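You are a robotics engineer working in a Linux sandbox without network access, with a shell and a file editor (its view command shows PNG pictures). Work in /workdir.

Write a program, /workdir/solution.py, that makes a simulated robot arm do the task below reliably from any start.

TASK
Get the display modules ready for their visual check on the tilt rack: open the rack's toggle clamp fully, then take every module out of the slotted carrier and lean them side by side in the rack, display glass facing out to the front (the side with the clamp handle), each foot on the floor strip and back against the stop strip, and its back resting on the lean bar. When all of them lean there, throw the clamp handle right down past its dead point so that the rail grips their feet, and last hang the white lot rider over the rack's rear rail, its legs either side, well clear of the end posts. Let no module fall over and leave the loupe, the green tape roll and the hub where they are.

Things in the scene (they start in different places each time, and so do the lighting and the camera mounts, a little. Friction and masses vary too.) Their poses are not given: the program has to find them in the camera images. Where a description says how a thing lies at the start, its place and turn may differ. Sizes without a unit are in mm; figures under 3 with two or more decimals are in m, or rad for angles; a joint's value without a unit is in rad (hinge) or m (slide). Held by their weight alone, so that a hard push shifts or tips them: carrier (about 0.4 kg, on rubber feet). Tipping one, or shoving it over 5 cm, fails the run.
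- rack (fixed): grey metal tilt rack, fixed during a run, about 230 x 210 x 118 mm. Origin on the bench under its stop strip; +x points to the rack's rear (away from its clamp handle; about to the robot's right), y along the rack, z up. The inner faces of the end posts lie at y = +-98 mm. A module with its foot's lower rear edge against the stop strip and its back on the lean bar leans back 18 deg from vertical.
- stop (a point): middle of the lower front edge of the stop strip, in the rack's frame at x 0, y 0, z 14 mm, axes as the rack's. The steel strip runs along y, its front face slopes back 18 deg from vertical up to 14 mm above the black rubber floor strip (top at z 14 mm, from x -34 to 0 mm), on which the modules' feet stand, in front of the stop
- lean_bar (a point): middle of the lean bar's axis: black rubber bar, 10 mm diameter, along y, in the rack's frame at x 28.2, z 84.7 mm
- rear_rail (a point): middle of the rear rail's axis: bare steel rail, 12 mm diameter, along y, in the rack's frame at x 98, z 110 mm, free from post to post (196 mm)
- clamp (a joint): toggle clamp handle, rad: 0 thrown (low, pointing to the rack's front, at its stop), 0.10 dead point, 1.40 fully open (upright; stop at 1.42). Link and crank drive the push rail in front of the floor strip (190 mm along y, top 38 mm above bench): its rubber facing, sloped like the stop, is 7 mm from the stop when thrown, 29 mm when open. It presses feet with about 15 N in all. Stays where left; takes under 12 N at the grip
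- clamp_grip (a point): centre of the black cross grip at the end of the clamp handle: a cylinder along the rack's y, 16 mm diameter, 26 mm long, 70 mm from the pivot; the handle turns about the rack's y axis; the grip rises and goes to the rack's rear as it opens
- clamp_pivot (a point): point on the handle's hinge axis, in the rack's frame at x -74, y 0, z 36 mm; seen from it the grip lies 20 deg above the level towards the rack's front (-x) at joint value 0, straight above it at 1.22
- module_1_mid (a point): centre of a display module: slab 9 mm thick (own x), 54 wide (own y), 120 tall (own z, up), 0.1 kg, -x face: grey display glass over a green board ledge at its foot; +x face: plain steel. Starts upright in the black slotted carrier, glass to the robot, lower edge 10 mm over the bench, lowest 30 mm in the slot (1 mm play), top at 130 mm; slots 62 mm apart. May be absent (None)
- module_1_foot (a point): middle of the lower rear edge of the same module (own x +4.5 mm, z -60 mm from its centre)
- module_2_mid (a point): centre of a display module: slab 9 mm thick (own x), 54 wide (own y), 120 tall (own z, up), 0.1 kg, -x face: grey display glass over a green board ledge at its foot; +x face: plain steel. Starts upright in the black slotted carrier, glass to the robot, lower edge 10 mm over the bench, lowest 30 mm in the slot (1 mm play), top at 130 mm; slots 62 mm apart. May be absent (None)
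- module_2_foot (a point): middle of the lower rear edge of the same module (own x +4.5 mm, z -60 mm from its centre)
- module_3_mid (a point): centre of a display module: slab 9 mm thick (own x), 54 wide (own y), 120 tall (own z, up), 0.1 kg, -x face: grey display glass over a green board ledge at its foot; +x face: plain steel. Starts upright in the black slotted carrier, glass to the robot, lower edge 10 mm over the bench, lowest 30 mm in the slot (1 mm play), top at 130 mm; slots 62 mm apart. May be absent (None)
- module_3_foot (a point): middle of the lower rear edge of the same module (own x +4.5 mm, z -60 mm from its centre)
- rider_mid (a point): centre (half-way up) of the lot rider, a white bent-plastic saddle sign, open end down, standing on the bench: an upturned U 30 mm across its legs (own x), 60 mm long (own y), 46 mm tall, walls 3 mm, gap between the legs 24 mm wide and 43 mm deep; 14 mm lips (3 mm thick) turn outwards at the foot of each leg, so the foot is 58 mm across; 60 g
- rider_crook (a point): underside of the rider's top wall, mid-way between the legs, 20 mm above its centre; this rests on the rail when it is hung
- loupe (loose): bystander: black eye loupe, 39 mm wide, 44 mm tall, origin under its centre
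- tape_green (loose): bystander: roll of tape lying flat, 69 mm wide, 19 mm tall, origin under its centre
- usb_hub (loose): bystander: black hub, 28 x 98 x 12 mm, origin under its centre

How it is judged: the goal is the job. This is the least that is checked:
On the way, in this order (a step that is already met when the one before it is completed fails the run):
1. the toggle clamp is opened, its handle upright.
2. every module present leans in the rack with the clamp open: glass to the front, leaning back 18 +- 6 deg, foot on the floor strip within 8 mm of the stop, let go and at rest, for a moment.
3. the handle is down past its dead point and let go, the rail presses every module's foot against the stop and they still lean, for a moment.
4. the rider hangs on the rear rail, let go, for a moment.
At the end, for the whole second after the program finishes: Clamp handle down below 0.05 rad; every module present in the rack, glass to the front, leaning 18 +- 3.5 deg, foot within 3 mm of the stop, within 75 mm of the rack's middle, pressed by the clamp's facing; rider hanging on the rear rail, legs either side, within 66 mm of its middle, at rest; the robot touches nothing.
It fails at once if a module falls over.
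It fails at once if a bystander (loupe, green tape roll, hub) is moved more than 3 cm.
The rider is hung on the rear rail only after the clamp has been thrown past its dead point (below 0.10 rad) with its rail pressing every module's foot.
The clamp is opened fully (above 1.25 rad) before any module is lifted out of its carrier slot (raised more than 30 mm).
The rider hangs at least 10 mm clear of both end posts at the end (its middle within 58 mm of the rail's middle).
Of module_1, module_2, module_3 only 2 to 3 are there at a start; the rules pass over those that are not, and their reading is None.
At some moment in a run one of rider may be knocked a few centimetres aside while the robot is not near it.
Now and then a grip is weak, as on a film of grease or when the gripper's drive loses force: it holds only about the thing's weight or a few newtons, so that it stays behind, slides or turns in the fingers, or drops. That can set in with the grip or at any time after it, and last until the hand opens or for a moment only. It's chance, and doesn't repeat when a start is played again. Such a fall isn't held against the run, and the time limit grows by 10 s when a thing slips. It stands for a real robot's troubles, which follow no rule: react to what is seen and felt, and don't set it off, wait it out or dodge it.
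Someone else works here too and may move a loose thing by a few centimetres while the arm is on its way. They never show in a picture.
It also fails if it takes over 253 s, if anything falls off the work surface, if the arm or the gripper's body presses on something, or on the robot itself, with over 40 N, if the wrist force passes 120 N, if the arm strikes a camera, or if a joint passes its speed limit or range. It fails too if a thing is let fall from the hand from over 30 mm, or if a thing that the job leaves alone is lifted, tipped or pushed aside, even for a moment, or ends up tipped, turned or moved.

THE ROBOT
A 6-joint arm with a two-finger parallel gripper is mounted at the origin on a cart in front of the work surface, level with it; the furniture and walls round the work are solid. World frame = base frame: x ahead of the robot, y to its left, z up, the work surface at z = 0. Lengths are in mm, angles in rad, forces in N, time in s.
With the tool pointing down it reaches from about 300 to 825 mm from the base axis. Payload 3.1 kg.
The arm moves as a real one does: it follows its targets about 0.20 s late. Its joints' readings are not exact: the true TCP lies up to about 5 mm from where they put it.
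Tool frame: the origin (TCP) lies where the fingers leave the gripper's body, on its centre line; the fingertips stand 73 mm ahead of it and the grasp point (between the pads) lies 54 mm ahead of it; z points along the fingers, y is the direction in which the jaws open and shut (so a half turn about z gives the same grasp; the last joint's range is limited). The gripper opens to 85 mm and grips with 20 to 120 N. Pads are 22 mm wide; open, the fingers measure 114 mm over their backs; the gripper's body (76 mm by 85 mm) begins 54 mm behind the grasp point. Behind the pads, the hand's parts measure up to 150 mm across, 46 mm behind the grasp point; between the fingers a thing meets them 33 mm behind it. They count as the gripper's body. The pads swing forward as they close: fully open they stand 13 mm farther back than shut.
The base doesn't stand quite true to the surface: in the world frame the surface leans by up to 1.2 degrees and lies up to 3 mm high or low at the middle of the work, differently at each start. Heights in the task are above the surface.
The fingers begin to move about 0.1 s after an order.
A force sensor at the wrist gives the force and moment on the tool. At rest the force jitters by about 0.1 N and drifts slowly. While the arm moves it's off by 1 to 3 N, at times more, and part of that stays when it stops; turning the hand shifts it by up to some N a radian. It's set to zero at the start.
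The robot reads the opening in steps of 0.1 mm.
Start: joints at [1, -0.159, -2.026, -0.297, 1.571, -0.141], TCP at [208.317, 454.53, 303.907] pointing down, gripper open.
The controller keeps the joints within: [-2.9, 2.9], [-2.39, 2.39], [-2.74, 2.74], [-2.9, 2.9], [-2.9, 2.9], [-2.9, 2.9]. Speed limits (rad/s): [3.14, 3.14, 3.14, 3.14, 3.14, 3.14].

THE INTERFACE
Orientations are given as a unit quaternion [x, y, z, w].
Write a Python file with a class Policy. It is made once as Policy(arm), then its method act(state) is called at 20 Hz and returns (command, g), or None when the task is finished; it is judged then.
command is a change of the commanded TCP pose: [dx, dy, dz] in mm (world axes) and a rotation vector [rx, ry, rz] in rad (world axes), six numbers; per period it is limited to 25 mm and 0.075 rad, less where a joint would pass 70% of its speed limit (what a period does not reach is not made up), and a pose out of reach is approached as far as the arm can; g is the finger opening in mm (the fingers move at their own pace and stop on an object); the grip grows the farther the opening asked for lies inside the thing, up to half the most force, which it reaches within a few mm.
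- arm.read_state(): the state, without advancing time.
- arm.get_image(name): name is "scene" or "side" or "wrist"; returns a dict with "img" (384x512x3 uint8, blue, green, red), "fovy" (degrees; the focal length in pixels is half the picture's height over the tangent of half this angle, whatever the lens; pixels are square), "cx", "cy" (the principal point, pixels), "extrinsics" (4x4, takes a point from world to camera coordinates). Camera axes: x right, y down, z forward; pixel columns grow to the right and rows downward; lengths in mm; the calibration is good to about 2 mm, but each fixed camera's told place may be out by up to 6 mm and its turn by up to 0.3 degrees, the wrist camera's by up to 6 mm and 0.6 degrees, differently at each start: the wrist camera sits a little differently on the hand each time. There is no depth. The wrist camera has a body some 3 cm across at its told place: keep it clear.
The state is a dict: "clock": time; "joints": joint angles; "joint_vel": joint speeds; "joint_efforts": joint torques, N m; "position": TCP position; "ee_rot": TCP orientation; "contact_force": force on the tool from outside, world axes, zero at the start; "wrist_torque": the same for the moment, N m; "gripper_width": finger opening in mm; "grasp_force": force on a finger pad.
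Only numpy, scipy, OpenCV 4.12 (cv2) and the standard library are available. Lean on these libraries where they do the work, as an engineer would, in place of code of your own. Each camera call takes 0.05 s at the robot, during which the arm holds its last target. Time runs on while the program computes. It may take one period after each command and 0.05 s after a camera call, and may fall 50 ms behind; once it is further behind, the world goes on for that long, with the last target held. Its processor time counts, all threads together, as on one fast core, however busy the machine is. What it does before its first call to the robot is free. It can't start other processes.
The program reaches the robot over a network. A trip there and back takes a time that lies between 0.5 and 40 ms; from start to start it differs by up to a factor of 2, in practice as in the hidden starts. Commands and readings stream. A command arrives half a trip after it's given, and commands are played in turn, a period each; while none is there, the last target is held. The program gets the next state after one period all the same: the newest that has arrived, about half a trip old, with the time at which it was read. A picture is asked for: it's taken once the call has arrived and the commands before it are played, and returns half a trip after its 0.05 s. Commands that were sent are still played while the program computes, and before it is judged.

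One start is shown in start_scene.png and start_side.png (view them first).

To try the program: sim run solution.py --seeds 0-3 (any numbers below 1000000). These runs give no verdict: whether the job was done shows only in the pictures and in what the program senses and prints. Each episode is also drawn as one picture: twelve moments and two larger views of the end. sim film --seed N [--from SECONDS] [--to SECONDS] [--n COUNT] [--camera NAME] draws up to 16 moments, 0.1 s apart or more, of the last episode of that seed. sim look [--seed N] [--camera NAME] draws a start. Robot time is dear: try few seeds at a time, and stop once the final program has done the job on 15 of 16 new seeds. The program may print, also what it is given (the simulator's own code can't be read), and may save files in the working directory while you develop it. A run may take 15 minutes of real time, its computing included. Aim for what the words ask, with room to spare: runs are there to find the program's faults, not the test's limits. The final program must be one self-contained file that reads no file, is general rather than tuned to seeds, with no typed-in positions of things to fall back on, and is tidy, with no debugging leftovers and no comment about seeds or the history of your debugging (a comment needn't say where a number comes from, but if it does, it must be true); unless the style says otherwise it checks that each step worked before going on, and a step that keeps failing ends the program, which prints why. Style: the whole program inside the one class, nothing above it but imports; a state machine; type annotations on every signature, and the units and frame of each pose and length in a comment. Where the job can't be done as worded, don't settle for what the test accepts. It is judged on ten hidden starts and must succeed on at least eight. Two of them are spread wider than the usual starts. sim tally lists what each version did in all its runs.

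View /workdir/start_scene.png

View /workdir/start_side.png

```bash
cd /workdir; ls -la; sim --help; sim run --help; sim look --help; sim film --help; nproc; python3 -c "import numpy,scipy,cv2,sys;print(numpy.__version__,scipy.__version__,cv2.__version__,sys.version)"
```

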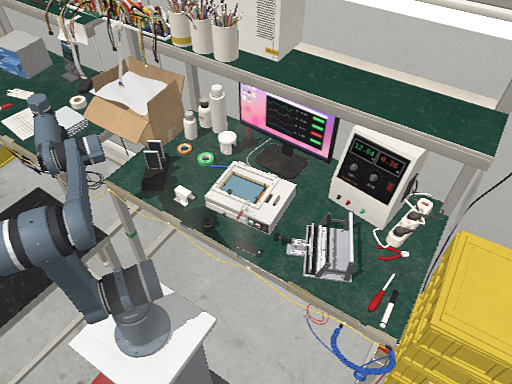

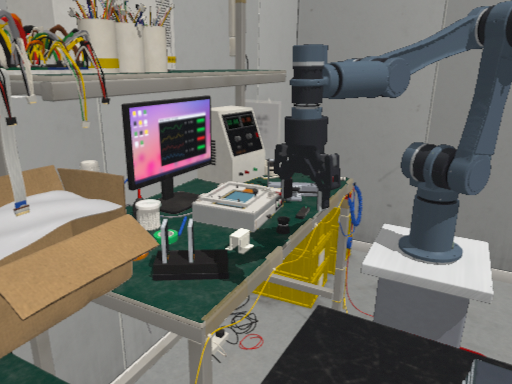

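```text
total 640
drwxr-xr-x  3 agent agent   4096 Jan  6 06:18 .
drwxr-xr-x 23 root  root    4096 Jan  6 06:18 ..
drwxr-xr-x  2 agent agent   4096 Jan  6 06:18 pics
-rw-r--r--  1 agent agent 367874 Jan  1  1970 start_scene.png
-rw-r--r--  1 agent agent 271274 Jan  1  1970 start_side.png
usage: sim [-h] {run,look,film,tally} ...

positional arguments:
  {run,look,film,tally}

options:
  -h, --help            show this help message and exit
usage: sim run [-h] [--seeds SEEDS] [--film] program

positional arguments:
  program

options:
  -h, --help     show this help message and exit
  --seeds SEEDS
  --film
usage: sim look [-h] [--seed SEED] [--camera CAMERA]

options:
  -h, --help       show this help message and exit
  --seed SEED
  --camera CAMERA
usage: sim film [-h] [--seed SEED] [--from START] [--to STOP] [--n N]
                [--camera CAMERA]

options:
  -h, --help       show this help message and exit
  --seed SEED
  --from START
  --to STOP
  --n N
  --camera CAMERA
4
2.3.5 1.16.1 4.12.0 3.13.15 (main, Aug  5 2026, 12:25:43) [GCC 15.3.0]
```

```bash
cd /workdir; ls pics; for s in 0 1 2; do for c in scene side wrist; do sim look --seed $s --camera $c; done; done; ls pics; sim tally
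```

```text
picture: /workdir/pics/look_1.png
picture: /workdir/pics/look_2.png
picture: /workdir/pics/look_3.png
picture: /workdir/pics/look_4.png
picture: /workdir/pics/look_5.png
picture: /workdir/pics/look_6.png
picture: /workdir/pics/look_7.png
picture: /workdir/pics/look_8.png
picture: /workdir/pics/look_9.png
look_1.png
look_2.png
look_3.png
look_4.png
look_5.png
look_6.png
look_7.png
look_8.png
look_9.png
no runs yet
```

```bash
cd /workdir; python3 -c "
import cv2,numpy as np
I=[cv2.imread(f'pics/look_{i}.png') for i in range(1,10)]
print([i.shape for i in I])
cv2.imwrite('m.png',np.vstack([np.hstack(I[k*3:k*3+3]) for k in range(3)]))"
```

View /workdir/m.png

```text
[(384, 512, 3), (384, 512, 3), (384, 512, 3), (384, 512, 3), (384, 512, 3), (384, 512, 3), (384, 512, 3), (384, 512, 3), (384, 512, 3)]
```

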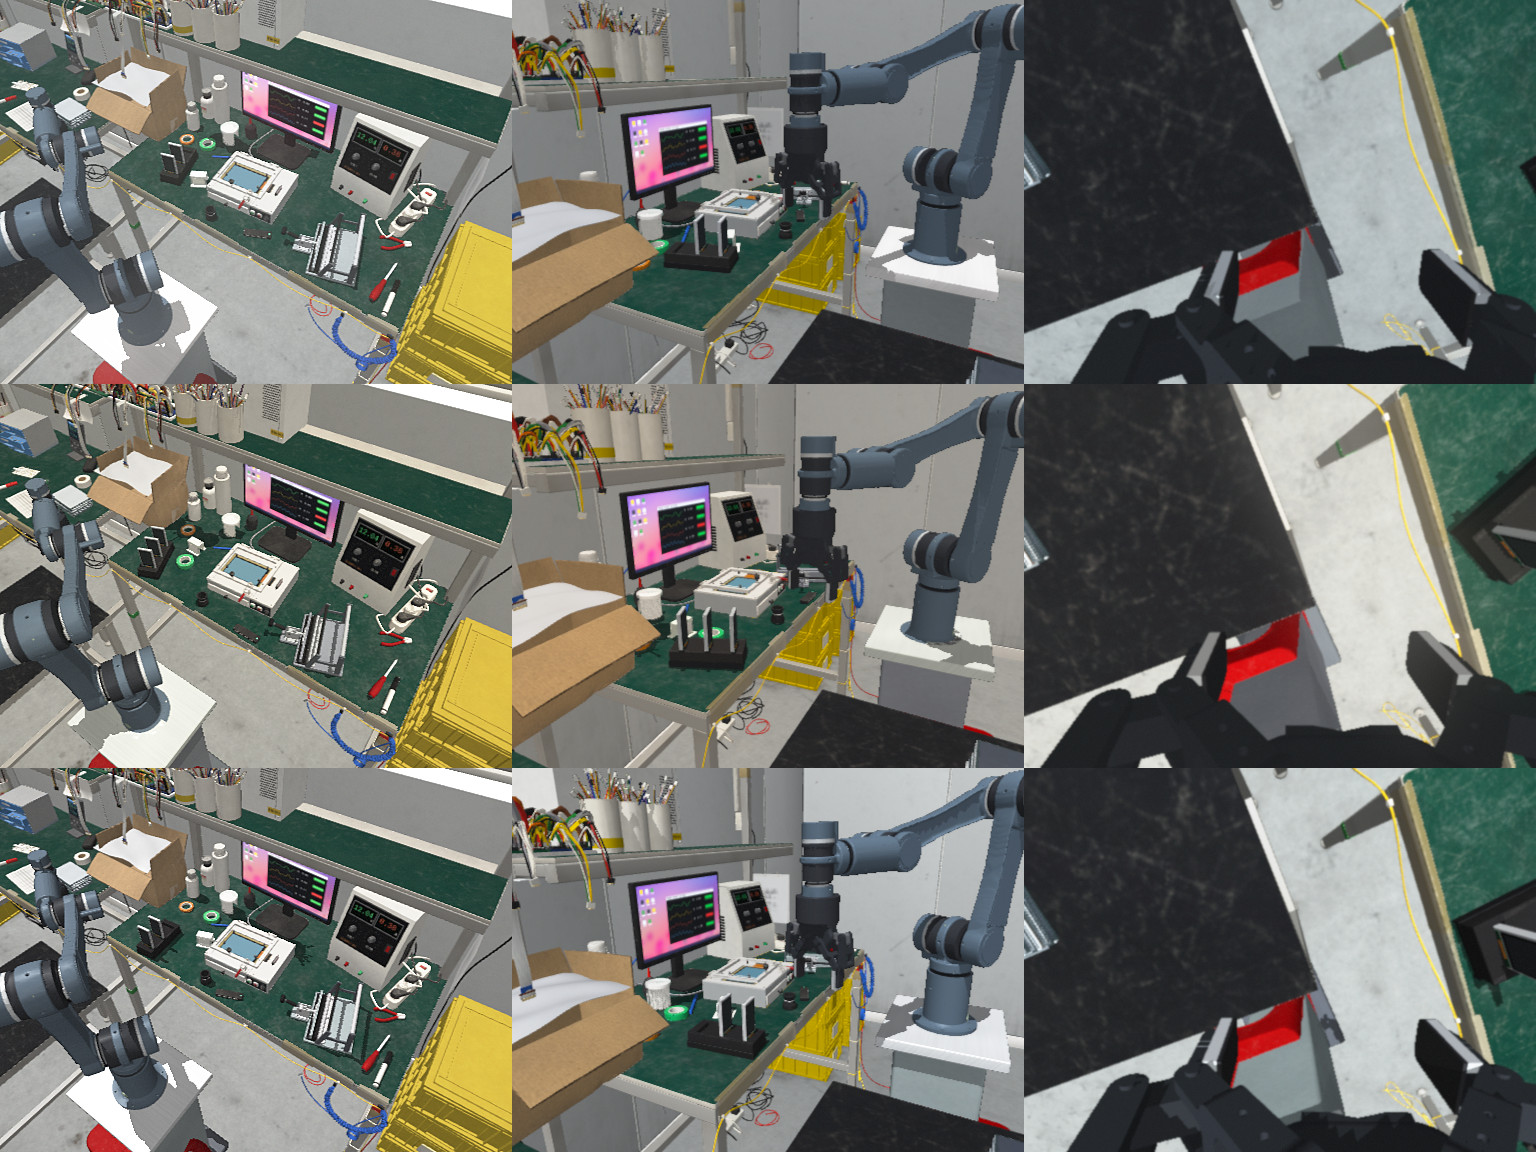

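```bash
cd /workdir; mkdir -p d; cat > p0.py <<'E'
import numpy as np, pickle
class Policy:
    def __init__(s,arm):
        s.arm=arm
    def act(s,st):
        d={n:s.arm.get_image(n) for n in ('scene','side','wrist')}
        d['st']=st
        pickle.dump(d,open('/workdir/d/p0.pkl','wb'))
        np.set_printoptions(precision=4,suppress=True)
        print(st)
        for n in ('scene','side','wrist'):
            print(n,{k:v for k,v in d[n].items() if k!='img'}); print(np.linalg.inv(d[n]['extrinsics']))
        return None
E
sim run p0.py --seeds 0; ls d pics
```

```text
seed 0: ran (1.57 s)
  peaks (forces smoothed over 0.04 s; joint_speed as a share of its limit): {'wrist_N': 1.32, 'joint_speed': 0.01}
  printed:
    {'clock': 0.0, 'joints': array([ 1.0028, -0.1533, -2.0328, -0.2895,  1.574 , -0.141 ]), 'joint_vel': array([ 0.0038,  0.025 , -0.0239,  0.0151,  0.0001, -0.0001]), 'joint_efforts': array([ -0.0229, -14.0921,  18.2344,  -4.4984,  -0.0118,   0.015 ]), 'position': array([205.2077, 453.204 , 296.2069]), 'ee_rot': array([ 0.8408,  0.5412, -0.0094,  0.0026]), 'contact_force': array([0., 0., 0.]), 'wrist_torque': array([-0.0001, -0.0008,  0.0005]), 'grasp_force': 0.0, 'gripper_width': 85.40999999999998}
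    scene {'fovy': 51.84888881134315, 'cx': 250.1490647613339, 'cy': 189.59491683586785, 'extrinsics': array([[   0.5506,   -0.8341,   -0.0331, -312.3175],
           [  -0.6332,   -0.3915,   -0.6677,  389.0443],
           [   0.5439,    0.3886,   -0.7437, 1189.959 ],
           [   0.    ,    0.    ,    0.    ,    1.    ]])}
    [[   0.5506   -0.6332    0.5439 -228.9418]
     [  -0.8341   -0.3915    0.3886 -570.6052]
     [  -0.0331   -0.6677   -0.7437 1134.4141]
     [   0.        0.        0.        1.    ]]
    side {'fovy': 51.176169814364584, 'cx': 249.01233698759114, 'cy': 192.6919827374918, 'extrinsics': array([[  -0.8916,   -0.4524,   -0.0192,  474.7122],
           [  -0.1184,    0.2737,   -0.9545,  158.2912],
           [   0.4371,   -0.8488,   -0.2976, 1105.1739],
           [   0.    ,    0.    ,    0.    ,    1.    ]])}
    [[  -0.8916   -0.1184    0.4371  -41.0424]
     [  -0.4524    0.2737   -0.8488 1109.4711]
     [  -0.0192   -0.9545   -0.2976  489.0874]
     [   0.        0.        0.        1.    ]]
    wrist {'fovy': 64.71623107494923, 'cx': 258.8880621621148, 'cy': 192.34908448148929, 'extrinsics': array([[  0.9102,  -0.4141,  -0.0054,  22.9281],
           [ -0.3944,  -0.8709,   0.2933, 437.4556],
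           [ -0.1262,  -0.2648,  -0.956 , 516.3969],
           [  0.    ,   0.    ,   0.    ,   1.    ]])}
    [[  0.9102  -0.3944  -0.1262 216.8181]
     [ -0.4141  -0.8709  -0.2648 527.2067]
     [ -0.0054   0.2933  -0.956  365.5159]
     [  0.       0.       0.       1.    ]]
1 run
d:
p0.pkl

pics:
look_1.png
look_2.png
look_3.png
look_4.png
look_5.png
look_6.png
look_7.png
look_8.png
look_9.png
```

```bash
cd /workdir; cat > u.py <<'E'
import numpy as np, cv2, pickle
from scipy.spatial.transform import Rotation as Ro
np.set_printoptions(precision=3,suppress=True,linewidth=150)
def K(c):
    f=192/np.tan(np.radians(c['fovy'])/2); return np.array([[f,0,c['cx']],[0,f,c['cy']],[0,0,1]])
def proj(c,P):
    P=np.atleast_2d(P);E=c['extrinsics'];q=(P@E[:3,:3].T+E[:3,3])@K(c).T;return q[:,:2]/q[:,2:]
def back(c,uv,z):
    T=np.linalg.inv(c['extrinsics']);d=T[:3,:3]@np.linalg.inv(K(c))@np.array([uv[0],uv[1],1.]);return T[:3,3]+d*(z-T[2,3])/d[2]
def ortho(c,z,x0,x1,y0,y1,s=1.):
    X,Y=np.meshgrid(np.arange(x1,x0,-s),np.arange(y1,y0,-s),indexing='ij')
    uv=proj(c,np.c_[X.ravel(),Y.ravel(),np.full(X.size,z)]).astype('f4').reshape(*X.shape,2)
    o=cv2.remap(c['img'],uv[...,0],uv[...,1],cv2.INTER_CUBIC)
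    for x in range(int(np.ceil(x0/100))*100,x1,100):
        cv2.putText(o,str(x),(0,int((x1-x)/s)),0,.4,(0,255,255))
        for y in range(int(np.ceil(y0/100))*100,y1,100):
            cv2.circle(o,(int((y1-y)/s),int((x1-x)/s)),2,(0,0,255),-1)
            cv2.putText(o,str(y),(int((y1-y)/s),12),0,.4,(0,255,255))
    return o
E
python3 -c "
from u import *
d=pickle.load(open('d/p0.pkl','rb'))
T=np.eye(4);T[:3,:3]=Ro.from_quat(d['st']['ee_rot']).as_matrix();T[:3,3]=d['st']['position']
print(np.linalg.inv(T)@np.linalg.inv(d['wrist']['extrinsics']))
cv2.imwrite('m.png',ortho(d['scene'],0,200,1000,-700,700))
cv2.imwrite('m2.png',cv2.resize(d['scene']['img'][100:320,110:450],None,fx=4,fy=4,interpolation=cv2.INTER_CUBIC))
"
```

View /workdir/m.png

View /workdir/m2.png

```text
[[  0.     -0.961  -0.276  70.871]
 [  1.     -0.      0.    -20.488]
 [ -0.     -0.276   0.961 -70.516]
 [  0.      0.      0.      1.   ]]
```

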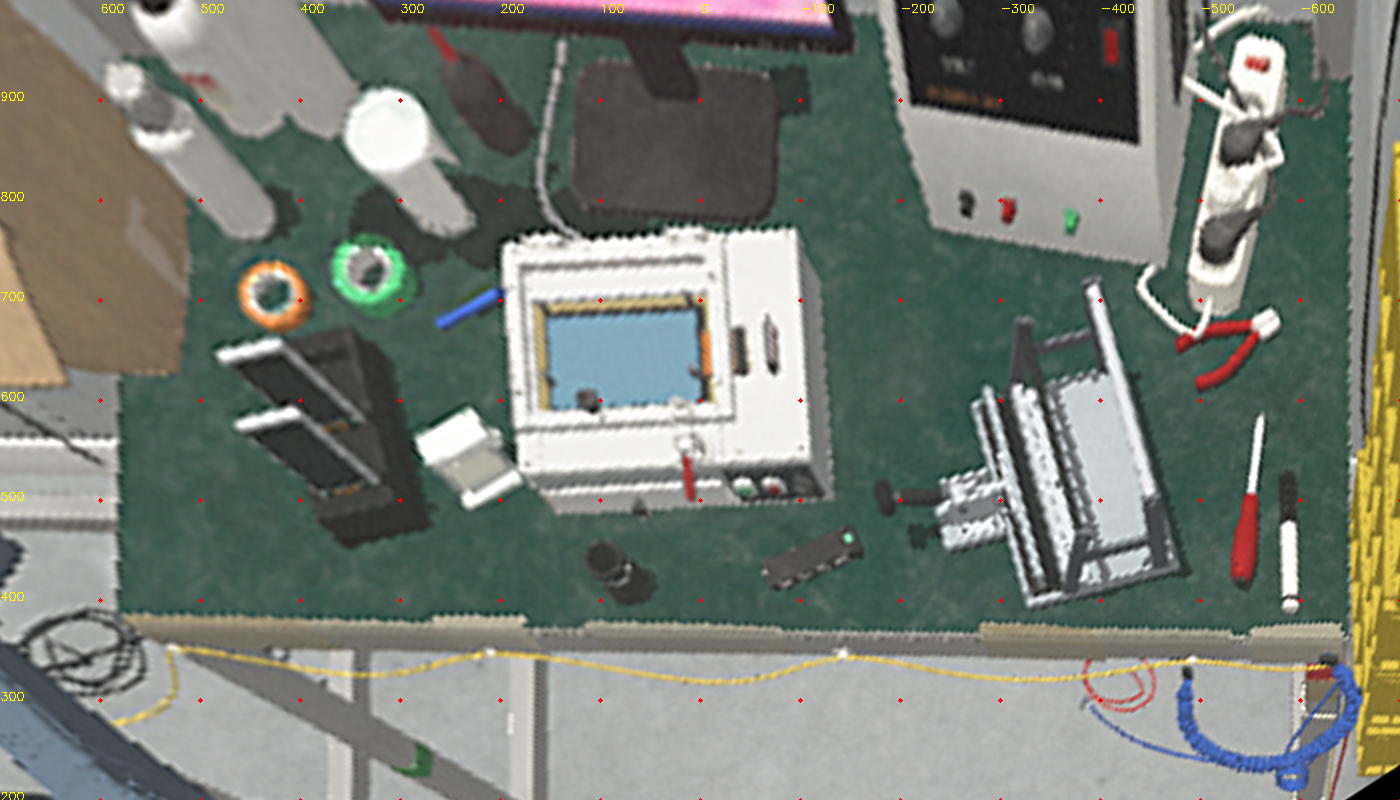

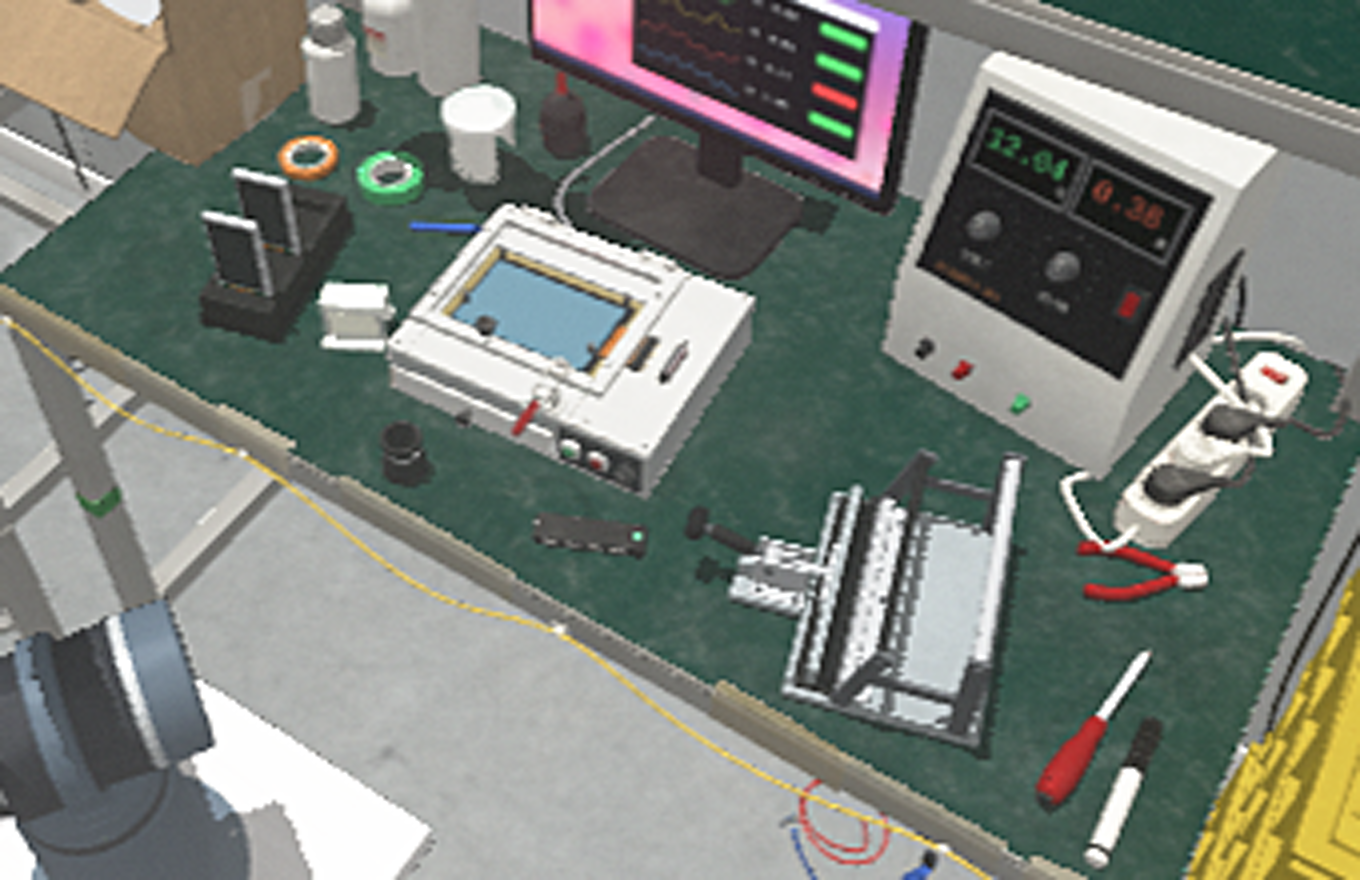

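```bash
cd /workdir; for s in $(seq 3 22); do sim look --seed $s --camera scene >/dev/null; done; python3 -c "
import cv2,numpy as np
I=[cv2.resize(cv2.imread(f'pics/look_{i}.png')[115:305,120:400],None,fx=1.7,fy=1.7,interpolation=cv2.INTER_CUBIC) for i in range(10,30)]
cv2.imwrite('m.png',np.vstack([np.hstack(I[k*4:k*4+4]) for k in range(5)]))"
```

View /workdir/m.png

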